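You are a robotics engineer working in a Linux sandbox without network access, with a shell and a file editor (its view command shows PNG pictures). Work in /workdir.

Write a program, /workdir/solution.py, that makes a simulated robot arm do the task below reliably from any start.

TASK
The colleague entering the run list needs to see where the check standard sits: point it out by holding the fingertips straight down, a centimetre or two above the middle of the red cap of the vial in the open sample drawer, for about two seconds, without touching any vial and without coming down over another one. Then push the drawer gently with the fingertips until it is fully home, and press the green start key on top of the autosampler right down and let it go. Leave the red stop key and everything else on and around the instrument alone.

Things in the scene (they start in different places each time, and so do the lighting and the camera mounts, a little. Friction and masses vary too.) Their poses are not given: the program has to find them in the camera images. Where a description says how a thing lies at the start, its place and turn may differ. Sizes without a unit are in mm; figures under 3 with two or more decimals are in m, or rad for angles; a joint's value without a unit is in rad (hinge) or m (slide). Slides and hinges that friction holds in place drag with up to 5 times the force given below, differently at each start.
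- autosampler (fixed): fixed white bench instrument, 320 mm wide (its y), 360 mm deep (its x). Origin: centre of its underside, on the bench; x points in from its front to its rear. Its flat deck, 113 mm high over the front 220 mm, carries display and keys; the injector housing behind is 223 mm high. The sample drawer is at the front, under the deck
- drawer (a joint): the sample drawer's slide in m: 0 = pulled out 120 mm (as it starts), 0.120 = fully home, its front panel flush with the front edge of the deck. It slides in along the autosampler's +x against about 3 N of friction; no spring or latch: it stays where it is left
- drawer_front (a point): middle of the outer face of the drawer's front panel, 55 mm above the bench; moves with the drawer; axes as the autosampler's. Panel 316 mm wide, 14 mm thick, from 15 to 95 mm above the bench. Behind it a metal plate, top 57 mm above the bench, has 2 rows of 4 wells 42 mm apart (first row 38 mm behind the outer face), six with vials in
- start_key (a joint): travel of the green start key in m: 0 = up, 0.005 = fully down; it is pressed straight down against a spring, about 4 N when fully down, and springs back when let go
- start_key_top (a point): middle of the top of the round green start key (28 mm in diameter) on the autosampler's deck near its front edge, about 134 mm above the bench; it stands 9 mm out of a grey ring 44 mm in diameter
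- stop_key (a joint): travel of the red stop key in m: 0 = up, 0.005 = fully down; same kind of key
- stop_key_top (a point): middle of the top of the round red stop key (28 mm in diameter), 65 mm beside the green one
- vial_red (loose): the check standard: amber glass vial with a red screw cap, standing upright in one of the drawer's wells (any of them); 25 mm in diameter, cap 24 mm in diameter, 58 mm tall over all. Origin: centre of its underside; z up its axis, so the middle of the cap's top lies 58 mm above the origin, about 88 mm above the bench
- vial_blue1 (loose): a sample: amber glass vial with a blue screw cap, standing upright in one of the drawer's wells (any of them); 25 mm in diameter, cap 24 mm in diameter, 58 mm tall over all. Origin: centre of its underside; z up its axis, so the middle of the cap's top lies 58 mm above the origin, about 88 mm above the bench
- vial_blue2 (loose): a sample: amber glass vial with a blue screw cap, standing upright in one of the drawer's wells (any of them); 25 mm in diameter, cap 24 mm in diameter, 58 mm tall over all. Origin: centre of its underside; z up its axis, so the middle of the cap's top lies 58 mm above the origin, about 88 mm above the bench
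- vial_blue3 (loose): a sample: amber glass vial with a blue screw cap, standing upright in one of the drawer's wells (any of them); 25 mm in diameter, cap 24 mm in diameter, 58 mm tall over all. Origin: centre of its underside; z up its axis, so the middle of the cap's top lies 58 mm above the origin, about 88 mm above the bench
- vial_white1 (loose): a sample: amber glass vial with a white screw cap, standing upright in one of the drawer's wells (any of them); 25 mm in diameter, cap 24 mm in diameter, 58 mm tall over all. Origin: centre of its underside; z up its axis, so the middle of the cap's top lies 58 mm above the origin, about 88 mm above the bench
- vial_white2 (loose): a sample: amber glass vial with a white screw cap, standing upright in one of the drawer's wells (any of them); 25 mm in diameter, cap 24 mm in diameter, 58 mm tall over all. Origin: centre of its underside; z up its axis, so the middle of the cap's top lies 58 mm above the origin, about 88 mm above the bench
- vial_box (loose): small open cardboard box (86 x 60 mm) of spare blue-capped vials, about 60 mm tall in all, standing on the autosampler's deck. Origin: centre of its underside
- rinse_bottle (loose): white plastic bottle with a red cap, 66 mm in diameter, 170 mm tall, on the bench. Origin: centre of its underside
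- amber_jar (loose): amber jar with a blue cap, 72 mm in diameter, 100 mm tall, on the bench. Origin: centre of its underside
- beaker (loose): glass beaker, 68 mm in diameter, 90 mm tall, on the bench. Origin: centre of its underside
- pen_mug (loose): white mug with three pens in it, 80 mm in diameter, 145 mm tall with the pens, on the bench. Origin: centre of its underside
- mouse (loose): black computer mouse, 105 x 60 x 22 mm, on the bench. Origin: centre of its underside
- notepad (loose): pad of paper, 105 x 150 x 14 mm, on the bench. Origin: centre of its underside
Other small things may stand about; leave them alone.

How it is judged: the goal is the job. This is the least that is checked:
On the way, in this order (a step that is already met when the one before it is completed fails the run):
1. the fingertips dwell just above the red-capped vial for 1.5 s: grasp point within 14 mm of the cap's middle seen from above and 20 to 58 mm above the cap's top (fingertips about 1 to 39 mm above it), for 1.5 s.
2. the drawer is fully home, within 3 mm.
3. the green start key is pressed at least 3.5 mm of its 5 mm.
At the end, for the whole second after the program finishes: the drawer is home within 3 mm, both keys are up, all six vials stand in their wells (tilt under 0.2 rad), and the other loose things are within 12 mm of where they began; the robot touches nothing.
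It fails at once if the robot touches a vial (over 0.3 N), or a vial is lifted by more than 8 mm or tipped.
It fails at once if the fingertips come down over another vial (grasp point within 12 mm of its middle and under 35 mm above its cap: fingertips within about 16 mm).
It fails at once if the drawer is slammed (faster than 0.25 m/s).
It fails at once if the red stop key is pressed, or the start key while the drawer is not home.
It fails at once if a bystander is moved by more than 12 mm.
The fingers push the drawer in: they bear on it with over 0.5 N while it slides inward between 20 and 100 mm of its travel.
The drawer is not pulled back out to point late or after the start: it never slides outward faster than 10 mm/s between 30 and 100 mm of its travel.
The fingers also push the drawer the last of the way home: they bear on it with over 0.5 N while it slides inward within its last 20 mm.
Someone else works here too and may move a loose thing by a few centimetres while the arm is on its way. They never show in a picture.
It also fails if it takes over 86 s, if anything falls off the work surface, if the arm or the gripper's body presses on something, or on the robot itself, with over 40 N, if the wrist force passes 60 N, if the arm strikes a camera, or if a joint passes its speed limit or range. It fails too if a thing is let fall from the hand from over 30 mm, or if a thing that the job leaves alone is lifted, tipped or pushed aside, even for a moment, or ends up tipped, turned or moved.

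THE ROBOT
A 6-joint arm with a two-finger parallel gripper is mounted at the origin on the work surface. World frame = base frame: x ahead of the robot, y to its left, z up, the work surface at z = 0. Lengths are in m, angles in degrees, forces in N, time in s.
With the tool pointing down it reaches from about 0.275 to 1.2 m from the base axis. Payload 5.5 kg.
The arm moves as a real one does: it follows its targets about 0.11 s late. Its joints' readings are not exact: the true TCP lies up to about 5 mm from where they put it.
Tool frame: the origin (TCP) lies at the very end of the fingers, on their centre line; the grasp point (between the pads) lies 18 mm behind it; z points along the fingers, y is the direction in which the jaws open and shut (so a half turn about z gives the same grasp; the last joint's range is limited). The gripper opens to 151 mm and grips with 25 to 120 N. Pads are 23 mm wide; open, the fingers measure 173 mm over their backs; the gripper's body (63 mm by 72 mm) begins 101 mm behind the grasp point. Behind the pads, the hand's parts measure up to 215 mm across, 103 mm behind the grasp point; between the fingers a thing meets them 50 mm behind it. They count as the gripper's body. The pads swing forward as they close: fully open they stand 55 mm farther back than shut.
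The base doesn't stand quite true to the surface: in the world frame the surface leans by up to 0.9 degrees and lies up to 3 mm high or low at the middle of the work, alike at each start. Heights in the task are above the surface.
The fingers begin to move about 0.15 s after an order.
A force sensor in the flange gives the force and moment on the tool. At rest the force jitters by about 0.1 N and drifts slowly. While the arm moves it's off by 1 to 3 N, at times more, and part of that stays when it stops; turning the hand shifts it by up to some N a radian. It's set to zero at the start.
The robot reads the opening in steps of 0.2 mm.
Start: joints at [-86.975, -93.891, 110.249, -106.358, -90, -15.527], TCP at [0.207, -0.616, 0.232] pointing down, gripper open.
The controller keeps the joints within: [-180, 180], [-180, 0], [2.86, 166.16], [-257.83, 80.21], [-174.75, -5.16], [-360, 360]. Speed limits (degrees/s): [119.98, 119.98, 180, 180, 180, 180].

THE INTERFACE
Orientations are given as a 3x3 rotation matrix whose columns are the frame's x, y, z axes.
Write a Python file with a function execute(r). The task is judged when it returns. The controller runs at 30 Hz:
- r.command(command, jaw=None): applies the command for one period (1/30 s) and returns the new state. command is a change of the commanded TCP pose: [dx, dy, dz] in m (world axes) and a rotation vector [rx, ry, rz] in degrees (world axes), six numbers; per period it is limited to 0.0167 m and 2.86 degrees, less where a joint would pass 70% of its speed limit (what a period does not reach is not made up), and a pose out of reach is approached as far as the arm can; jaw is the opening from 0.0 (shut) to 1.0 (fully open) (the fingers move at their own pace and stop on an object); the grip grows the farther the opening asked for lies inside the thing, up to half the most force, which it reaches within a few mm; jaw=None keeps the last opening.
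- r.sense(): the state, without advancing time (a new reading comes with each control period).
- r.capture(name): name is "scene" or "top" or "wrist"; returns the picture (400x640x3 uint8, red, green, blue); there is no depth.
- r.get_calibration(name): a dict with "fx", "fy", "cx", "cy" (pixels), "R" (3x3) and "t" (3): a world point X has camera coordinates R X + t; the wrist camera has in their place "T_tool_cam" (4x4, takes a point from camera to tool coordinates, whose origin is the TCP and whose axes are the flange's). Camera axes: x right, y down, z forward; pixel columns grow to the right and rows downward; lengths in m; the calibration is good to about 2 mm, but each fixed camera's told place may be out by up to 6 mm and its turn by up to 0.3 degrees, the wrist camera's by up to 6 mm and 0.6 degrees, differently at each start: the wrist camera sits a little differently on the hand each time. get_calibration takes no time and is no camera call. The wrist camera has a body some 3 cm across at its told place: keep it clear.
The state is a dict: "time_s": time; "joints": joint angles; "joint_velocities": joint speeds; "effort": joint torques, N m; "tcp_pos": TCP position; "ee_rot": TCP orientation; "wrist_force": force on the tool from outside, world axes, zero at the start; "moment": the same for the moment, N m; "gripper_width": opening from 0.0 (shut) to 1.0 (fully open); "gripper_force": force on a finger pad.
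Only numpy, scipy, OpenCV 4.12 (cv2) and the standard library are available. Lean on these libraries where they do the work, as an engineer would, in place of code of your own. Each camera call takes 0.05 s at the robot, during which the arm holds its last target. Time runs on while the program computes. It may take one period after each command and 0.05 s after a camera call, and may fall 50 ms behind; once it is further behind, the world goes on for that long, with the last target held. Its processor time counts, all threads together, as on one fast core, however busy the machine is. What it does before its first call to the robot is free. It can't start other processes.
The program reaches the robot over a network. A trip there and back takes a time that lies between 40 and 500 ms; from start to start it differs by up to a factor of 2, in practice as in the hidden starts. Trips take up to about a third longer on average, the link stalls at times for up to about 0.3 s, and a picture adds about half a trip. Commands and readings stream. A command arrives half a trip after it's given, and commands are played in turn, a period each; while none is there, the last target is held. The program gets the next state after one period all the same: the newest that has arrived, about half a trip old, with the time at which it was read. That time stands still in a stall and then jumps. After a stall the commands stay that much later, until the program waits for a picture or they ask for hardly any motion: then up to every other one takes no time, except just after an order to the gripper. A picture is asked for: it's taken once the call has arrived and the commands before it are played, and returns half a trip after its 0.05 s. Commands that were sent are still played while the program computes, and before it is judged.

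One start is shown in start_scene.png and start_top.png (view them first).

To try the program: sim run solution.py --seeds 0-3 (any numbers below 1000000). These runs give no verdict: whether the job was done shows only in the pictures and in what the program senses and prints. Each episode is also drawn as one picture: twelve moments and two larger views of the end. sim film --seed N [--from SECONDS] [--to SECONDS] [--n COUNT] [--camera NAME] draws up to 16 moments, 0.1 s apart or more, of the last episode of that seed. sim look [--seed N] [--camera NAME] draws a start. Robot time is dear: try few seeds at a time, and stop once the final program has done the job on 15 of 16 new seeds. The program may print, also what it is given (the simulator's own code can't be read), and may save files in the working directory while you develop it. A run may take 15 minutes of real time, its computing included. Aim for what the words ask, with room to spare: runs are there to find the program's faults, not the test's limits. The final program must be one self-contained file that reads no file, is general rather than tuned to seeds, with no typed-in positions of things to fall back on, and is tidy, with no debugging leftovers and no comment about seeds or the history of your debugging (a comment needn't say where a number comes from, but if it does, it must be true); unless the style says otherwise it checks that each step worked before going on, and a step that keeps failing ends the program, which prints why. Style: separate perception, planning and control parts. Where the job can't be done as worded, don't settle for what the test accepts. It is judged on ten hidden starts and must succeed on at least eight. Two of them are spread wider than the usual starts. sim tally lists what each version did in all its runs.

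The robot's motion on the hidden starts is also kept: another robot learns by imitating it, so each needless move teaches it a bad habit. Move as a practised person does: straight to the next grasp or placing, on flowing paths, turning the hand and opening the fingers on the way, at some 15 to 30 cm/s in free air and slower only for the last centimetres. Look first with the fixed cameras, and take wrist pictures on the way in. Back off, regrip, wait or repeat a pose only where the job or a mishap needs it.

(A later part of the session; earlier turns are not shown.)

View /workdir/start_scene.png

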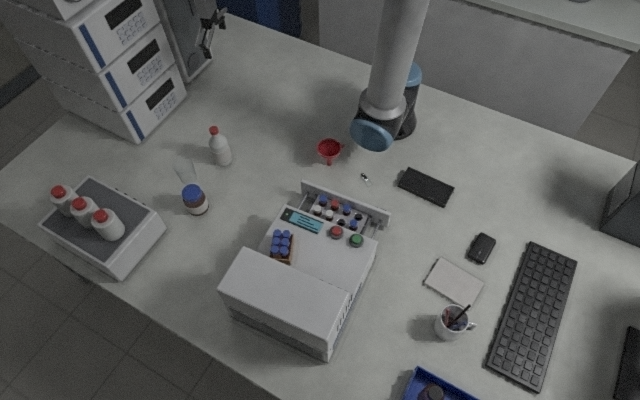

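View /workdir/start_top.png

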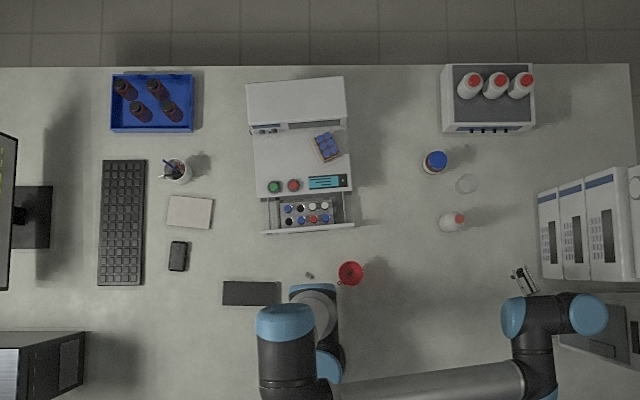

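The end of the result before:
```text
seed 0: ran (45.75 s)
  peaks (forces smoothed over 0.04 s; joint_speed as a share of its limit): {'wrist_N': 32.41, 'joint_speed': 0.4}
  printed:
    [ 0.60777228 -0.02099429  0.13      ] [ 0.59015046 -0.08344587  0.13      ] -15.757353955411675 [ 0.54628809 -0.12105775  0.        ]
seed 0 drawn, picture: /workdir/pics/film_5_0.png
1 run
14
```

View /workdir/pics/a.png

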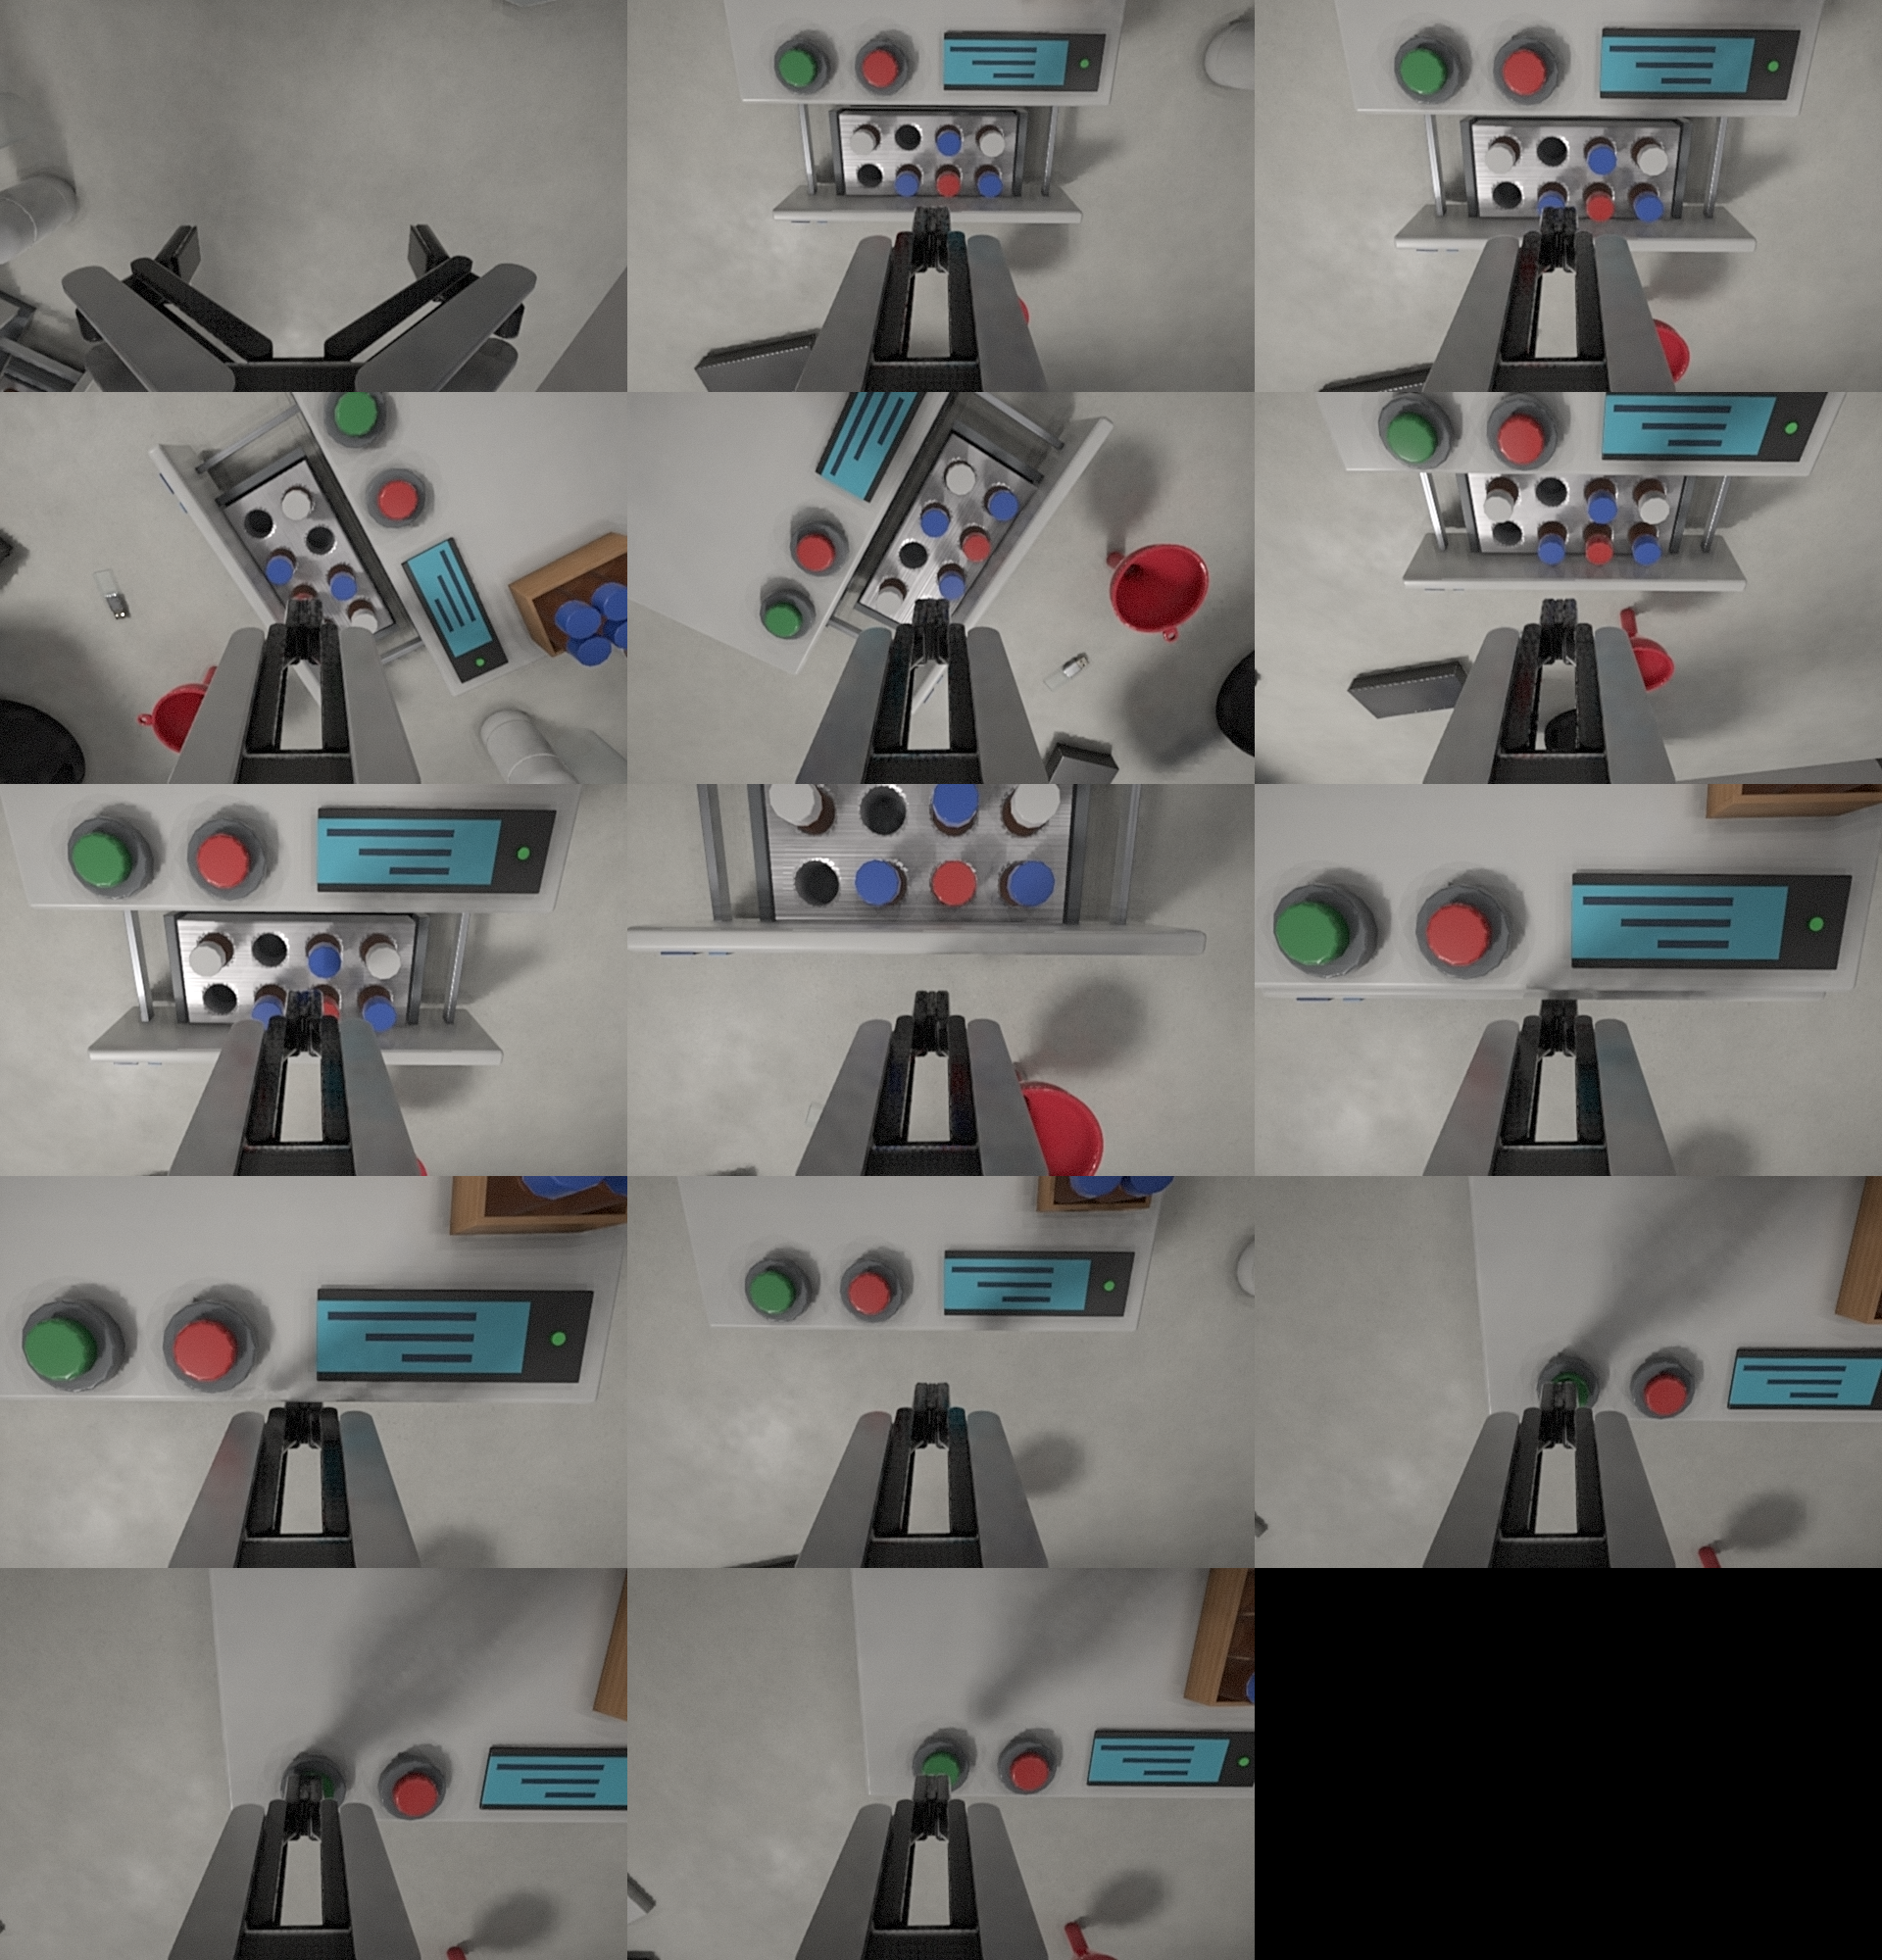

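```bash
cd /workdir; cat > dev/an.py <<'E'
import cv2,pickle,numpy as np
np.set_printoptions(precision=2,suppress=True,linewidth=200)
d=pickle.load(open('data/e00.pkl','rb'));O=d['O'];y=d['yaw']
A=np.array([[np.cos(y),np.sin(y),0],[-np.sin(y),np.cos(y),0],[0,0,1]])
for i,(p,s) in enumerate(d['log']):
    if s['time_s']>19 and (i%4==0 or np.linalg.norm(s['wrist_force'])>9 and i%2==0) or i<60 and i%4==0: print(i,'%.2f'%s['time_s'],A@(p-O)*1e3,A@(s['tcp_pos']-O)*1e3,A@s['wrist_force'],'%.2f %.1f'%(s['gripper_width'],s['gripper_force']))
E
python3 dev/an.py
```

```bash
cd /workdir; python3 -c "
import cv2,pickle,numpy as np
d=pickle.load(open('data/e00.pkl','rb'));ims=[p[0] for p in d['pics']]
a=cv2.resize(ims[1][10:290,130:510],None,fx=4,fy=4,interpolation=cv2.INTER_CUBIC)
cv2.imwrite('pics/b.png',a[...,::-1])"
```

View /workdir/pics/b.png

```text
0 0.33 [-192.24 -568.77  232.02] [-192.25 -568.76  232.01] [-0.07  0.1  -0.13] 1.00 0.0
4 0.48 [-192.24 -568.77  232.02] [-192.25 -568.77  232.02] [ 0.09 -0.18 -0.2 ] 1.00 0.0
8 0.58 [-192.24 -568.77  232.02] [-192.25 -568.77  232.01] [-0.08  0.04 -0.18] 1.00 0.0
12 1.16 [-192.24 -568.77  232.02] [-192.25 -568.76  232.  ] [ 0.1  -0.16 -0.32] 0.54 0.0
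16 1.27 [-191.68 -566.35  232.01] [-192.25 -568.76  232.01] [ 0.17 -0.07 -0.14] 0.42 0.0
20 1.42 [-190.06 -559.36  231.98] [-192.25 -568.76  232.01] [ 0.06  0.11 -0.04] 0.27 0.0
24 1.54 [-187.46 -548.18  231.94] [-192.16 -568.43  232.01] [-0.07 -0.19 -0.04] 0.14 0.0
28 1.68 [-183.97 -533.17  231.89] [-191.43 -565.22  231.97] [-0.41  0.07 -0.21] 0.00 0.0
32 1.81 [-179.68 -514.72  231.82] [-190.02 -559.12  231.95] [-0.58 -0.46 -0.44] 0.00 0.0
36 1.94 [-174.68 -493.2   231.75] [-187.44 -548.09  231.92] [ 0.22 -0.34 -0.36] 0.00 0.0
40 2.09 [-169.05 -469.    231.66] [-183.47 -531.02  231.86] [-0.82 -0.46 -0.32] 0.00 0.0
44 2.23 [-162.88 -442.48  231.57] [-178.79 -510.93  231.75] [-1.42 -0.19  0.16] 0.00 0.0
48 2.36 [-156.27 -414.04  231.47] [-173.98 -490.45  231.74] [-2.04 -0.44 -0.45] 0.00 0.0
52 2.49 [-149.29 -384.03  231.36] [-168.27 -466.01  231.68] [-2.65 -0.97 -0.72] 0.00 0.0
56 2.62 [-142.04 -352.84  231.25] [-162.44 -441.01  231.59] [-2.2 -0.9 -0.3] 0.00 0.0
470 19.07 [-160.      0.     84.26] [-159.85   -0.05  114.24] [-7.67 -4.95  0.13] 0.00 0.0
472 19.12 [-160.      0.     79.65] [-159.86   -0.04  110.77] [-7.45 -4.69  0.79] -0.00 0.0
476 19.27 [-160.      0.     72.67] [-159.94   -0.02   99.01] [-7.95 -4.75 -0.65] 0.00 0.0
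478 19.30 [-160.     0.    70.7] [-159.96   -0.01   96.28] [-7.96 -4.76 -0.32] 0.00 0.0
480 19.38 [-160.    0.   70.] [-160.01    0.     89.56] [-7.19 -4.58 -1.01] 0.00 0.0
482 19.47 [-160.    0.   70.] [-160.05    0.02   83.29] [-7.68 -4.72 -1.02] 0.00 0.0
484 19.52 [-160.    0.   70.] [-160.09    0.04   79.36] [-7.01 -4.84 -0.99] 0.00 0.0
488 19.66 [-160.    0.   70.] [-160.1     0.03   72.72] [-7.65 -4.02 -1.08] 0.00 0.0
492 19.80 [-160.    0.   70.] [-160.19    0.06   70.05] [-7.14 -4.2  -1.06] 0.00 0.0
496 20.37 [-159.36    0.     70.  ] [-160.01    0.     69.99] [-6.96 -4.47 -0.69] 0.00 0.0
500 20.47 [-156.64    0.     70.  ] [-160.    0.   70.] [-6.92 -4.55 -0.88] 0.00 0.0
504 20.63 [-152.02   -0.     70.  ] [-159.91    0.05   69.99] [-6.86 -4.52 -1.02] -0.00 0.0
508 20.77 [-145.75    0.     70.  ] [-158.71   -0.01   69.99] [-7.45 -4.6  -0.88] 0.00 0.0
512 20.89 [-138.08    0.     70.  ] [-156.07    0.01   69.99] [-7.18 -4.83 -1.23] 0.00 0.0
516 21.02 [-129.25   -0.     70.  ] [-151.62    0.     70.01] [-7.54 -4.28 -1.02] 0.00 0.0
520 21.18 [-119.52    0.     70.  ] [-143.97   -0.01   70.01] [-7.05 -4.6  -0.95] 0.00 0.0
524 21.31 [-109.13    0.     70.  ] [-136.5     0.     70.01] [-7.95 -4.36 -1.53] 0.00 0.0
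526 21.38 [-103.77    0.     70.  ] [-132.47    0.     69.84] [-12.97  -4.19   3.46] 0.00 3.1
528 21.43 [-98.34   0.    70.  ] [-129.11   -0.04   69.83] [-13.51  -3.87   2.9 ] 0.00 3.2
530 21.50 [-92.87  -0.    70.  ] [-123.77   -0.05   69.81] [-14.43  -5.09   2.72] 0.00 3.6
532 21.56 [-87.39   0.    70.  ] [-119.44   -0.06   69.79] [-14.83  -5.37   2.25] 0.00 3.6
534 21.64 [-81.94   0.    70.  ] [-113.04   -0.09   69.76] [-14.56  -5.03   2.29] 0.00 3.6
536 21.69 [-76.54   0.    70.  ] [-109.11   -0.11   69.75] [-14.99  -6.1    2.66] 0.00 3.6
538 21.75 [-71.22  -0.    70.  ] [-104.45   -0.12   69.73] [-14.57  -5.33   2.01] 0.00 3.6
540 21.83 [-66.03   0.    70.  ] [-97.71  -0.15  69.7 ] [-13.77  -6.36   1.95] 0.00 3.6
542 21.90 [-60.98   0.    70.  ] [-92.27  -0.17  69.67] [-14.56  -7.17   1.66] 0.00 3.6
544 21.96 [-56.11  -0.    70.  ] [-87.51  -0.18  69.65] [-14.39  -6.7    0.92] 0.00 3.6
546 22.03 [-51.45   0.    70.  ] [-81.43  -0.21  69.62] [-14.75  -7.67   1.2 ] 0.00 3.6
548 22.09 [-47.03  -0.    70.  ] [-76.74  -0.22  69.6 ] [-14.21  -8.48   0.68] 0.00 3.6
550 22.15 [-42.89  -0.    70.  ] [-72.12  -0.24  69.58] [-14.32  -8.29  -0.31] 0.00 3.6
552 22.15 [-39.04   0.    70.  ] [-72.12  -0.24  69.58] [-14.32  -8.29  -0.31] 0.00 3.6
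554 22.15 [-35.54   0.    70.  ] [-72.12  -0.24  69.58] [-14.32  -8.29  -0.31] 0.00 3.6
556 22.36 [-32.4  -0.   70. ] [-56.52  -0.31  69.53] [-13.85  -8.46  -0.78] 0.00 3.4
558 22.43 [-29.66   0.    70.  ] [-53.41  -0.32  69.54] [-12.37  -8.68  -1.42] 0.00 3.1
560 22.51 [-27.34   0.    70.  ] [-52.34  -0.32  69.56] [-13.78  -9.17   0.08] 0.00 3.3
562 22.57 [-25.49   0.    70.  ] [-51.28  -0.3   69.47] [-15.49  -9.92   1.13] 0.00 3.7
564 22.62 [-24.13  -0.    70.  ] [-48.6   -0.32  69.5 ] [-15.09 -10.43  -0.76] 0.00 3.6
566 22.69 [-23.29   0.    70.  ] [-44.81  -0.34  69.49] [-14.31 -10.15  -0.8 ] 0.00 3.5
568 22.76 [-23.  -0.  70.] [-41.    -0.36  69.47] [-14.45 -10.13  -0.82] 0.00 3.5
570 22.83 [-23.  -0.  70.] [-37.01  -0.38  69.45] [-13.69  -9.81  -1.73] 0.00 3.4
572 22.88 [-23.  -0.  70.] [-34.98  -0.39  69.45] [-13.85  -9.68  -1.78] 0.00 3.4
574 22.97 [-23.  -0.  70.] [-31.04  -0.4   69.43] [-14.33 -11.17  -1.95] 0.00 3.4
576 23.02 [-23.  -0.  70.] [-28.95  -0.41  69.42] [-14.23 -10.62  -1.82] 0.00 3.4
578 23.11 [-23.  -0.  70.] [-26.55  -0.42  69.42] [-13.91 -10.88  -1.93] 0.00 3.3
580 23.13 [-23.  -0.  70.] [-25.97  -0.43  69.48] [-13.53 -10.67  -1.78] 0.00 3.3
582 23.67 [-22.93   0.    70.  ] [-23.8   -0.41  69.46] [-13.89 -10.52  -1.77] 0.00 3.2
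584 23.75 [-22.8   0.   70. ] [-23.8   -0.41  69.46] [-14.04 -10.38  -1.7 ] 0.00 3.2
586 23.81 [-22.67   0.    70.  ] [-23.79  -0.41  69.47] [-13.88 -10.39  -1.61] 0.00 3.2
588 23.86 [-22.53   0.    70.  ] [-23.8   -0.41  69.46] [-13.82 -10.5   -1.71] 0.00 3.2
590 23.94 [-22.4   0.   70. ] [-23.8   -0.4   69.46] [-13.58 -10.31  -1.5 ] 0.00 3.2
592 23.99 [-22.27   0.    70.  ] [-23.79  -0.4   69.45] [-13.99 -10.49  -1.47] 0.00 3.3
594 24.06 [-22.13   0.    70.  ] [-23.7   -0.4   69.46] [-13.91 -10.52  -1.74] 0.00 3.3
596 24.06 [-22.   0.  70.] [-23.7   -0.4   69.46] [-13.91 -10.52  -1.74] 0.00 3.3
598 24.06 [-21.87   0.    70.  ] [-23.7   -0.4   69.46] [-13.91 -10.52  -1.74] 0.00 3.3
600 24.06 [-21.73   0.    70.  ] [-23.7   -0.4   69.46] [-13.91 -10.52  -1.74] 0.00 3.3
602 24.33 [-21.6   0.   70. ] [-23.24  -0.41  69.46] [-13.48 -10.72  -1.52] 0.00 3.3
604 24.42 [-21.47   0.    70.  ] [-23.21  -0.4   69.46] [-13.65 -10.62  -1.51] 0.00 3.3
606 24.47 [-21.33   0.    70.  ] [-23.21  -0.41  69.45] [-13.75 -10.68  -1.4 ] 0.00 3.3
608 24.54 [-21.2   0.   70. ] [-23.08  -0.41  69.45] [-13.77 -10.59  -1.38] 0.00 3.3
610 24.62 [-21.07   0.    70.  ] [-22.83  -0.41  69.45] [-13.72 -10.27  -1.45] 0.00 3.3
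612 24.64 [-20.93   0.    70.  ] [-22.72  -0.41  69.46] [-13.83 -10.43  -1.53] 0.00 3.3
614 24.74 [-20.8   0.   70. ] [-22.37  -0.41  69.45] [-14.09 -10.84  -1.46] 0.00 3.3
616 24.80 [-20.67   0.    70.  ] [-22.23  -0.41  69.46] [-14.05 -10.24  -1.47] 0.00 3.3
618 24.88 [-20.53   0.    70.  ] [-22.07  -0.41  69.45] [-14.09 -10.52  -1.53] 0.00 3.3
620 24.93 [-20.4   0.   70. ] [-21.97  -0.41  69.45] [-14.13 -10.51  -1.56] 0.00 3.3
622 25.01 [-20.27   0.    70.  ] [-21.81  -0.41  69.45] [-14.11 -10.76  -1.46] 0.00 3.3
624 25.07 [-20.13   0.    70.  ] [-21.69  -0.41  69.45] [-13.81 -10.73  -1.59] 0.00 3.3
626 25.15 [-20.   0.  70.] [-21.54  -0.42  69.45] [-13.84 -10.73  -1.76] 0.00 3.3
628 25.20 [-19.87   0.    70.  ] [-21.44  -0.42  69.44] [-13.86 -10.66  -1.65] 0.00 3.3
630 25.26 [-19.73   0.    70.  ] [-21.33  -0.42  69.44] [-13.85 -10.74  -1.76] 0.00 3.3
632 25.33 [-19.6   0.   70. ] [-21.17  -0.42  69.45] [-14.06 -10.66  -1.74] 0.00 3.3
634 25.41 [-19.47   0.    70.  ] [-21.    -0.42  69.44] [-13.88 -10.45  -1.79] 0.00 3.3
636 25.48 [-19.33   0.    70.  ] [-20.86  -0.42  69.45] [-13.71 -10.53  -1.82] 0.00 3.3
638 25.54 [-19.2   0.   70. ] [-20.74  -0.42  69.45] [-13.82 -10.74  -1.54] 0.00 3.3
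640 25.57 [-19.07   0.    70.  ] [-20.68  -0.42  69.45] [-13.78 -10.76  -1.56] 0.00 3.3
642 25.66 [-18.93   0.    70.  ] [-20.52  -0.42  69.44] [-13.86 -10.61  -1.65] 0.00 3.3
644 25.75 [-18.8   0.   70. ] [-20.34  -0.42  69.45] [-13.87 -10.86  -1.28] 0.00 3.3
646 25.80 [-18.67   0.    70.  ] [-20.26  -0.42  69.44] [-14.02 -10.91  -1.51] 0.00 3.3
648 25.87 [-18.53   0.    70.  ] [-20.12  -0.42  69.45] [-13.9  -10.83  -1.44] 0.00 3.3
650 25.91 [-18.4   0.   70. ] [-20.05  -0.42  69.44] [-13.88 -10.81  -1.44] 0.00 3.3
652 26.00 [-18.27   0.    70.  ] [-19.87  -0.42  69.44] [-13.76 -10.81  -1.36] 0.00 3.3
654 26.08 [-18.13   0.    70.  ] [-19.7   -0.43  69.44] [-13.9  -10.81  -1.25] 0.00 3.3
656 26.13 [-18.   0.  70.] [-19.6   -0.42  69.44] [-13.8  -10.91  -1.59] 0.00 3.3
658 26.22 [-17.87   0.    70.  ] [-19.43  -0.43  69.44] [-13.95 -10.89  -1.67] 0.00 3.3
660 26.27 [-17.73   0.    70.  ] [-19.32  -0.42  69.44] [-13.9  -11.12  -1.63] 0.00 3.3
662 26.35 [-17.6   0.   70. ] [-19.16  -0.42  69.44] [-13.69 -11.01  -1.67] 0.00 3.3
664 26.40 [-17.47   0.    70.  ] [-19.06  -0.42  69.44] [-13.82 -11.09  -1.59] 0.00 3.3
666 26.48 [-17.33   0.    70.  ] [-18.9   -0.43  69.44] [-13.83 -11.07  -1.55] 0.00 3.3
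668 26.54 [-17.2   0.   70. ] [-18.78  -0.43  69.44] [-13.83 -10.89  -1.59] 0.00 3.3
670 26.61 [-17.07   0.    70.  ] [-18.65  -0.43  69.44] [-13.79 -11.2   -1.58] 0.00 3.3
672 26.68 [-16.93   0.    70.  ] [-18.5   -0.43  69.44] [-14.06 -11.04  -1.8 ] 0.00 3.3
674 26.74 [-16.8   0.   70. ] [-18.39  -0.43  69.43] [-13.95 -11.15  -1.83] 0.00 3.3
676 26.80 [-16.67   0.    70.  ] [-18.27  -0.43  69.44] [-13.86 -11.36  -1.86] 0.00 3.3
678 26.85 [-16.53   0.    70.  ] [-18.18  -0.43  69.43] [-14.16 -11.23  -1.78] 0.00 3.3
680 26.92 [-16.4   0.   70. ] [-18.04  -0.43  69.44] [-13.85 -11.19  -1.87] 0.00 3.3
682 26.92 [-16.27   0.    70.  ] [-18.04  -0.43  69.44] [-13.85 -11.19  -1.87] 0.00 3.3
684 26.92 [-16.13   0.    70.  ] [-18.04  -0.43  69.44] [-13.85 -11.19  -1.87] 0.00 3.3
686 27.15 [-16.   0.  70.] [-17.58  -0.43  69.44] [-13.6  -11.14  -1.9 ] 0.00 3.3
688 27.20 [-15.87   0.    70.  ] [-17.53  -0.43  69.44] [-13.8  -11.21  -1.84] 0.00 3.3
690 27.27 [-15.73   0.    70.  ] [-17.51  -0.43  69.43] [-13.62 -10.97  -1.87] 0.00 3.3
692 27.35 [-15.6   0.   70. ] [-17.44  -0.44  69.43] [-13.68 -11.1   -2.02] 0.00 3.3
694 27.39 [-15.47   0.    70.  ] [-17.32  -0.44  69.43] [-13.8  -10.95  -2.09] 0.00 3.3
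696 27.48 [-15.33   0.    70.  ] [-16.99  -0.44  69.43] [-13.87 -10.93  -1.63] 0.00 3.3
698 27.54 [-15.2   0.   70. ] [-16.79  -0.43  69.43] [-13.58 -10.9   -1.85] 0.00 3.3
700 27.61 [-15.07   0.    70.  ] [-16.62  -0.44  69.42] [-13.86 -10.97  -1.73] 0.00 3.3
702 27.68 [-14.93   0.    70.  ] [-16.48  -0.44  69.43] [-13.88 -10.96  -2.06] 0.00 3.3
704 27.74 [-14.8   0.   70. ] [-16.38  -0.44  69.43] [-13.88 -11.09  -1.92] 0.00 3.3
706 27.82 [-14.67   0.    70.  ] [-16.23  -0.44  69.43] [-13.84 -10.99  -1.78] 0.00 3.3
708 27.84 [-14.53   0.    70.  ] [-16.18  -0.44  69.43] [-14.03 -11.07  -1.86] 0.00 3.3
710 27.93 [-14.4   0.   70. ] [-16.    -0.44  69.43] [-14.16 -11.21  -1.77] 0.00 3.3
712 28.00 [-14.27   0.    70.  ] [-15.87  -0.44  69.42] [-14.01 -11.06  -1.82] 0.00 3.3
714 28.07 [-14.13   0.    70.  ] [-15.73  -0.44  69.43] [-13.85 -11.16  -1.89] 0.00 3.3
716 28.14 [-14.   0.  70.] [-15.58  -0.45  69.42] [-13.93 -10.85  -1.98] 0.00 3.3
718 28.21 [-13.87   0.    70.  ] [-15.45  -0.44  69.43] [-13.98 -10.81  -1.97] 0.00 3.3
720 28.27 [-13.73   0.    70.  ] [-15.32  -0.44  69.42] [-14.05 -11.12  -1.98] 0.00 3.3
722 28.32 [-13.6   0.   70. ] [-15.24  -0.45  69.42] [-14.12 -10.92  -1.99] 0.00 3.3
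724 28.41 [-13.47   0.    70.  ] [-15.05  -0.45  69.42] [-13.78 -11.13  -1.78] 0.00 3.3
726 28.42 [-13.33   0.    70.  ] [-15.04  -0.45  69.42] [-14.07 -11.02  -1.67] 0.00 3.3
728 28.42 [-13.2   0.   70. ] [-15.04  -0.45  69.42] [-14.07 -11.02  -1.67] 0.00 3.3
730 28.42 [-13.07   0.    70.  ] [-15.04  -0.45  69.42] [-14.07 -11.02  -1.67] 0.00 3.3
732 28.64 [-12.93   0.    70.  ] [-14.61  -0.44  69.43] [-13.7  -11.02  -1.93] 0.00 3.3
734 28.75 [-12.8   0.   70. ] [-14.52  -0.45  69.42] [-13.76 -10.94  -2.05] 0.00 3.3
736 28.81 [-12.67   0.    70.  ] [-14.52  -0.44  69.42] [-13.63 -10.73  -1.78] 0.00 3.3
738 28.88 [-12.53   0.    70.  ] [-14.46  -0.44  69.42] [-13.77 -11.1   -1.7 ] 0.00 3.3
740 28.92 [-12.4   0.   70. ] [-14.39  -0.44  69.42] [-13.76 -11.09  -1.9 ] 0.00 3.3
742 29.01 [-12.27   0.    70.  ] [-14.06  -0.45  69.42] [-13.54 -10.85  -1.74] 0.00 3.3
744 29.07 [-12.13   0.    70.  ] [-13.8   -0.45  69.42] [-13.34 -11.11  -1.94] 0.00 3.3
746 29.13 [-12.   0.  70.] [-13.62  -0.45  69.42] [-13.62 -11.24  -1.79] 0.00 3.3
748 29.21 [-11.87   0.    70.  ] [-13.5   -0.46  69.39] [-15.6  -11.35  -0.41] 0.00 4.3
750 29.27 [-11.73   0.    70.  ] [-13.46  -0.47  69.36] [-17.53 -11.39   1.42] 0.00 5.3
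752 29.34 [-11.6   0.   70. ] [-13.41  -0.47  69.34] [-19.58 -11.2    3.38] 0.00 6.2
754 29.39 [-11.47   0.    70.  ] [-13.36  -0.47  69.33] [-21.27 -11.23   4.43] 0.00 7.0
756 29.48 [-11.47   0.    70.  ] [-13.3   -0.48  69.31] [-23.7  -11.19   7.09] 0.00 8.4
758 29.53 [-11.47   0.    70.  ] [-13.26  -0.48  69.29] [-25.97 -11.09   8.88] 0.00 9.4
760 29.61 [-11.47   0.    70.  ] [-13.21  -0.48  69.27] [-28.39 -10.99  11.34] 0.00 10.7
762 29.68 [-11.47   0.    70.  ] [-13.16  -0.49  69.25] [-30.85 -11.12  13.7 ] 0.00 11.9
764 29.73 [-11.47   0.    70.  ] [-13.13  -0.49  69.24] [-32.62 -10.96  15.77] 0.00 12.8
766 29.81 [-11.47   0.    70.  ] [-13.12  -0.49  69.24] [-33.48 -10.75  16.5 ] 0.00 13.2
768 30.34 [-11.72   0.    70.  ] [-13.11  -0.5   69.25] [-33.47 -10.93  16.42] 0.00 13.2
770 30.41 [-13.55   0.    70.  ] [-13.12  -0.49  69.24] [-33.49 -11.03  16.32] 0.00 13.2
772 30.46 [-16.65   0.    70.  ] [-13.12  -0.49  69.24] [-33.53 -10.96  16.53] 0.00 13.2
774 30.55 [-20.47   0.    70.  ] [-13.11  -0.49  69.24] [-33.45 -11.19  16.28] 0.00 13.2
776 30.57 [-24.43   0.    70.  ] [-13.12  -0.49  69.24] [-33.53 -11.08  16.31] 0.00 13.2
778 30.66 [-27.96   0.    70.  ] [-13.2   -0.55  69.27] [-28.91 -11.2   12.64] 0.00 11.1
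780 30.75 [-30.49   0.    70.  ] [-14.05  -0.28  69.59] [-7.1  -3.87 -1.01] 0.00 0.0
784 30.88 [-31.47   0.    71.27] [-19.05  -0.03  70.01] [-6.94 -4.54 -0.89] 0.00 0.0
788 31.02 [-31.47   0.    80.4 ] [-26.86   0.01  69.98] [-7.14 -4.33 -1.11] 0.00 0.0
792 31.14 [-31.47   0.    95.93] [-30.67   0.03  69.99] [-7.13 -4.32 -0.86] 0.00 0.0
796 31.28 [-31.47   0.   115.01] [-31.75   0.12  72.71] [-7.19 -3.58 -2.56] 0.00 0.0
798 31.34 [-31.47   0.   124.99] [-31.8    0.11  76.28] [-7.52 -4.69 -1.68] 0.00 0.0
800 31.41 [-31.47   0.   134.8 ] [-31.77   0.08  82.1 ] [-7.18 -4.66 -1.48] 0.00 0.0
802 31.48 [-31.47   0.   144.07] [-31.68   0.05  90.46] [-7.78 -4.77 -0.64] 0.00 0.0
804 31.54 [-31.47   0.   152.46] [-31.61   0.03  97.98] [-6.73 -4.39 -0.47] 0.00 0.0
806 31.58 [-31.47   0.   159.6 ] [-31.55   0.02 103.75] [-7.68 -4.56 -1.41] 0.00 0.0
808 31.68 [-31.47   0.   165.14] [-31.45  -0.01 117.14] [-6.59 -3.95 -0.97] 0.00 0.0
812 31.80 [-31.47   0.   170.  ] [-31.33  -0.04 135.53] [-6.52 -4.26 -0.51] 0.00 0.0
816 31.82 [-31.47   0.   170.  ] [-31.31  -0.04 137.89] [-6.13 -3.68 -0.13] 0.00 0.0
820 32.07 [-31.47   0.   170.  ] [-31.07  -0.1  164.89] [-6.73 -4.15  1.31] 0.00 0.0
824 32.21 [-31.47   0.   170.  ] [-31.39  -0.01 167.58] [-7.34 -4.42 -0.82] 0.00 0.0
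828 32.77 [-29.69   3.16 169.86] [-31.47  -0.   169.99] [-7.15 -4.28 -0.06] 0.00 0.0
832 32.88 [-22.71  15.59 169.31] [-31.47   0.01 170.  ] [-7.06 -4.35 -0.2 ] 0.00 0.0
836 33.03 [-12.13  34.44 168.48] [-31.32   0.27 169.98] [-7.57 -4.93 -0.2 ] 0.00 0.0
840 33.16 [  0.27  56.5  167.5 ] [-28.71   4.88 169.73] [-6.92 -4.86 -0.08] 0.00 0.0
844 33.30 [ 12.66  78.56 166.52] [-21.21  18.12 169.22] [-7.17 -4.68  0.29] 0.00 0.0
846 33.37 [ 18.29  88.59 166.08] [-16.24  26.91 168.85] [-7.38 -6.06  0.61] 0.00 0.0
848 33.43 [ 23.25  97.41 165.69] [-10.58  36.95 168.42] [-7.62 -5.12  1.  ] 0.00 0.0
852 33.56 [ 30.22 109.84 165.14] [  0.97  57.48 167.52] [-6.47 -5.32  0.41] -0.00 0.0
856 33.70 [ 32.   113.   164.73] [ 13.86  80.5  166.49] [-6.79 -3.64  0.42] 0.00 0.0
860 33.84 [ 32.   113.   159.56] [ 24.49  99.52 165.61] [-5.71 -3.88  0.35] -0.00 0.0
864 33.95 [ 32.   113.   151.39] [ 29.74 108.96 165.24] [-6.64 -3.9   0.64] -0.00 0.0
868 34.10 [ 32.   113.   145.02] [ 31.98 112.83 164.05] [-7.   -4.42  0.89] 0.00 0.0
872 34.24 [ 32. 113. 144.] [ 32.12 113.01 158.09] [-6.94 -4.61  0.45] 0.00 0.0
876 34.38 [ 32. 113. 144.] [ 31.99 113.01 150.17] [-7.1  -4.58  0.45] 0.00 0.0
880 34.50 [ 32. 113. 144.] [ 31.84 113.   145.  ] [-7.02 -4.3   0.02] 0.00 0.0
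884 35.07 [ 32.   113.   143.93] [ 32. 113. 144.] [-7.14 -4.3   0.59] 0.00 0.0
888 35.19 [ 32.   113.   143.67] [ 31.99 113.   144.  ] [-7.02 -4.26  0.43] -0.00 0.0
892 35.35 [ 32.  113.  143.4] [ 32.   113.   143.99] [-7.13 -4.29  0.8 ] 0.00 0.0
896 35.47 [ 32.   113.   143.13] [ 32.   113.   143.89] [-7.27 -4.64  0.58] 0.00 0.0
900 35.59 [ 32.   113.   142.87] [ 31.99 113.   143.61] [-7.12 -4.66  0.41] 0.00 0.0
904 35.74 [ 32.  113.  142.6] [ 31.99 113.   143.31] [-7.23 -4.61  0.15] 0.00 0.0
908 35.88 [ 32.   113.   142.33] [ 31.99 113.   143.08] [-7.34 -4.69  0.24] 0.00 0.0
912 35.98 [ 32.   113.   142.07] [ 31.99 113.   142.87] [-7.18 -4.48  0.61] 0.00 0.0
916 36.14 [ 32.  113.  141.8] [ 31.99 113.   142.52] [-7.21 -4.4   0.5 ] 0.00 0.0
920 36.28 [ 32.   113.   141.53] [ 32.   113.   142.25] [-7.11 -4.47  0.4 ] 0.00 0.0
924 36.40 [ 32.   113.   141.27] [ 32.   113.01 142.02] [-7.06 -4.3   0.28] 0.00 0.0
928 36.55 [ 32. 113. 141.] [ 31.99 113.   141.71] [-7.04 -4.28  0.39] 0.00 0.0
932 36.67 [ 32.   113.   140.73] [ 31.99 113.   141.46] [-7.1  -4.35  0.41] 0.00 0.0
936 36.81 [ 32.   113.   140.47] [ 32.  113.  141.2] [-7.22 -4.55  0.36] 0.00 0.0
940 36.93 [ 32.  113.  140.2] [ 32.   113.   140.95] [-7.18 -3.96  0.14] 0.00 0.0
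944 37.08 [ 32.   113.   139.93] [ 31.99 113.   140.67] [-7.07 -4.45  0.35] 0.00 0.0
948 37.22 [ 32.   113.   139.67] [ 32.  113.  140.4] [-6.92 -4.58  0.47] -0.00 0.0
952 37.34 [ 32.  113.  139.4] [ 32.   113.01 140.15] [-6.96 -4.5   0.5 ] 0.00 0.0
956 37.48 [ 32.   113.   139.13] [ 32.   113.   139.88] [-6.8  -4.59  0.29] 0.00 0.0
960 37.61 [ 32.   113.   138.87] [ 31.99 113.   139.61] [-6.98 -4.74  0.29] 0.00 0.0
964 37.74 [ 32.  113.  138.6] [ 31.99 113.01 139.35] [-7.16 -4.78  0.59] 0.00 0.0
968 37.86 [ 32.   113.   138.33] [ 31.99 113.   139.12] [-7.23 -4.74  0.41] 0.00 0.0
972 38.02 [ 32.   113.   138.07] [ 32.  113.  138.8] [-7.19 -4.55  0.3 ] 0.00 0.0
976 38.14 [ 32.  113.  137.8] [ 32.   113.   138.55] [-7.22 -4.61  0.25] 0.00 0.0
980 38.28 [ 32.   113.   137.53] [ 31.99 113.   138.27] [-6.81 -4.51  0.02] 0.00 0.0
984 38.39 [ 32.   113.   137.27] [ 31.99 113.   138.05] [-6.75 -4.57  0.34] 0.00 0.0
988 38.55 [ 32. 113. 137.] [ 31.99 113.01 137.73] [-6.9  -4.38  0.39] 0.00 0.0
992 38.67 [ 32.   113.   136.73] [ 32.   113.   137.48] [-7.03 -4.27  0.13] 0.00 0.0
996 38.80 [ 32.   113.   136.47] [ 31.99 113.   137.23] [-6.83 -4.35  0.25] 0.00 0.0
1000 38.93 [ 32.  113.  136.2] [ 31.99 113.   136.96] [-6.9  -4.3  -0.01] 0.00 0.0
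1004 39.07 [ 32.   113.   135.93] [ 32.01 113.   136.73] [-7.55 -4.24  1.37] 0.00 0.5
1008 39.20 [ 32.   113.   135.67] [ 32.01 112.99 136.5 ] [-7.92 -4.21  1.16] 0.00 0.6
1010 39.27 [ 32.   113.   135.53] [ 32.01 113.   136.35] [-7.93 -4.22  1.29] 0.00 0.6
1012 39.32 [ 32.  113.  135.4] [ 32.02 112.99 136.23] [-7.86 -4.4   1.53] 0.00 0.7
1014 39.38 [ 32.   113.   135.27] [ 32.01 113.   136.1 ] [-8.01 -4.19  1.73] 0.00 0.7
1016 39.47 [ 32.   113.   135.13] [ 32.01 112.99 135.93] [-7.95 -4.34  1.77] 0.00 0.7
1018 39.53 [ 32. 113. 135.] [ 32.01 113.   135.81] [-7.98 -4.36  1.72] 0.00 0.8
1020 39.61 [ 32.   113.   134.87] [ 32.01 112.99 135.67] [-7.9  -4.06  2.  ] 0.00 0.8
1022 39.67 [ 32.   113.   134.73] [ 32.01 112.99 135.53] [-8.07 -4.21  2.17] 0.00 0.8
1024 39.75 [ 32.  113.  134.6] [ 32.02 112.99 135.39] [-8.04 -4.31  2.08] 0.00 0.9
1026 39.81 [ 32.   113.   134.47] [ 32.02 112.99 135.28] [-8.18 -4.5   2.18] 0.00 0.9
1028 39.86 [ 32.   113.   134.33] [ 32.02 112.99 135.18] [-8.24 -4.21  2.37] 0.00 0.9
1030 39.94 [ 32.  113.  134.2] [ 32.02 112.99 135.02] [-8.12 -4.13  2.21] 0.00 1.0
1032 40.00 [ 32.   113.   134.07] [ 32.02 112.99 134.92] [-8.23 -4.17  2.33] 0.00 1.0
1034 40.08 [ 32.   113.   133.93] [ 32.02 112.99 134.77] [-8.65 -4.41  2.36] 0.00 1.1
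1036 40.13 [ 32.  113.  133.8] [ 32.02 112.98 134.66] [-8.39 -4.29  2.22] 0.00 1.1
1038 40.22 [ 32.   113.   133.67] [ 32.02 112.99 134.5 ] [-8.53 -4.35  2.53] 0.00 1.1
1040 40.27 [ 32.   113.   133.53] [ 32.02 112.99 134.38] [-8.33 -4.45  2.66] 0.00 1.2
1042 40.33 [ 32.  113.  133.4] [ 32.02 112.98 134.28] [-8.31 -4.46  2.43] 0.00 1.2
1044 40.42 [ 32.   113.   133.27] [ 32.02 112.99 134.12] [-8.59 -4.4   2.85] 0.00 1.2
1046 40.46 [ 32.   113.   133.13] [ 32.02 112.98 134.03] [-8.62 -4.24  2.95] 0.00 1.3
1048 40.54 [ 32. 113. 133.] [ 32.02 112.98 133.82] [-8.63 -4.5   3.04] 0.00 1.3
1050 40.60 [ 32.   113.   132.87] [ 32.02 112.98 133.71] [-8.71 -4.09  3.  ] 0.00 1.3
1052 40.68 [ 32.   113.   132.73] [ 32.02 112.98 133.57] [-8.53 -4.59  3.28] 0.00 1.4
1054 40.74 [ 32.  113.  132.6] [ 32.02 112.98 133.45] [-8.81 -4.4   3.32] 0.00 1.4
1056 40.82 [ 32.   113.   132.47] [ 32.01 112.98 133.27] [-8.77 -4.09  3.31] 0.00 1.5
1058 40.86 [ 32.   113.   132.33] [ 32.02 112.98 133.2 ] [-9.02 -4.28  3.48] 0.00 1.5
1060 40.93 [ 32.  113.  132.2] [ 32.02 112.97 133.07] [-9.17 -4.33  3.53] 0.00 1.5
1062 41.02 [ 32.   113.   132.07] [ 32.02 112.98 132.91] [-9.1  -4.49  3.64] 0.00 1.6
1064 41.08 [ 32.   113.   131.93] [ 32.02 112.98 132.8 ] [-9.27 -4.49  3.53] 0.00 1.6
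1066 41.14 [ 32.  113.  131.8] [ 32.02 112.98 132.67] [-9.27 -4.44  3.6 ] 0.00 1.6
1068 41.21 [ 32.   113.   131.67] [ 32.02 112.98 132.54] [-9.15 -4.59  3.56] 0.00 1.7
1070 41.27 [ 32.   113.   131.53] [ 32.02 112.97 132.43] [-9.04 -4.37  3.62] 0.00 1.7
1072 41.33 [ 32.  113.  131.4] [ 32.02 112.98 132.32] [-9.15 -4.44  3.8 ] 0.00 1.7
1074 41.40 [ 32.   113.   131.27] [ 32.02 112.98 132.19] [-9.08 -4.7   3.84] 0.00 1.8
1076 41.46 [ 32.   113.   131.13] [ 32.02 112.97 132.08] [-9.08 -4.56  3.6 ] 0.00 1.8
1078 41.55 [ 32. 113. 131.] [ 32.02 112.97 131.86] [-9.44 -4.42  3.96] 0.00 1.9
1080 41.60 [ 32.   113.   130.87] [ 32.02 112.97 131.75] [-9.27 -4.36  3.92] 0.00 1.9
1082 41.67 [ 32.   113.   130.73] [ 32.04 112.96 131.65] [-10.65  -4.71   6.4 ] 0.00 3.1
1084 41.72 [ 32.  113.  130.6] [ 32.06 112.96 131.62] [-11.22  -4.44   7.61] 0.00 3.8
1086 41.79 [ 32.  113.  130.6] [ 32.08 112.95 131.56] [-12.83  -4.68   9.99] 0.00 4.9
1088 41.88 [ 32.  113.  130.6] [ 32.1  112.95 131.51] [-14.08  -4.71  12.02] 0.00 5.9
1090 41.93 [ 32.  113.  130.6] [ 32.11 112.95 131.46] [-14.93  -4.84  14.11] 0.00 6.9
1092 42.01 [ 32.  113.  130.6] [ 32.13 112.95 131.4 ] [-16.29  -4.93  16.52] 0.00 8.1
1094 42.07 [ 32.  113.  130.6] [ 32.15 112.95 131.37] [-17.1   -4.64  17.96] 0.00 8.8
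1096 42.14 [ 32.  113.  130.6] [ 32.15 112.95 131.36] [-17.54  -4.9   18.14] 0.00 9.0
1098 42.63 [ 32.   113.   130.86] [ 32.15 112.95 131.36] [-17.5   -5.08  18.09] 0.00 9.0
1100 42.72 [ 32.   113.   132.82] [ 32.16 112.95 131.37] [-17.45  -4.94  18.08] 0.00 9.0
1102 42.78 [ 32.   113.   136.32] [ 32.15 112.95 131.36] [-17.37  -4.92  18.16] 0.00 9.0
1104 42.84 [ 32.   113.   140.97] [ 32.16 112.94 131.36] [-17.47  -4.94  18.17] 0.00 9.0
1106 42.92 [ 32.   113.   146.34] [ 32.15 112.95 131.38] [-17.26  -5.12  17.41] 0.00 8.7
1108 42.99 [ 32.   113.   152.03] [ 32.06 112.96 131.57] [-13.3   -4.51   9.9 ] 0.00 5.0
1110 43.05 [ 32.   113.   157.61] [ 31.96 112.98 132.35] [-8.13 -4.27  2.73] 0.00 1.7
1112 43.10 [ 32.   113.   162.67] [ 31.95 112.99 134.08] [-7.56 -4.75  1.82] 0.00 1.2
1116 43.25 [ 32.   113.   169.58] [ 31.9  113.   143.55] [-7.09 -4.46 -0.38] 0.00 0.0
1120 43.38 [ 32.  113.  170.6] [ 32.   113.   154.61] [-7.12 -3.61 -0.53] 0.00 0.0
1124 43.52 [ 32.  113.  170.6] [ 32.15 113.   164.38] [-6.95 -4.31  0.51] 0.00 0.0
1128 43.63 [ 32.  113.  170.6] [ 32.15 113.   169.23] [-6.91 -4.6   0.43] 0.00 0.0
```

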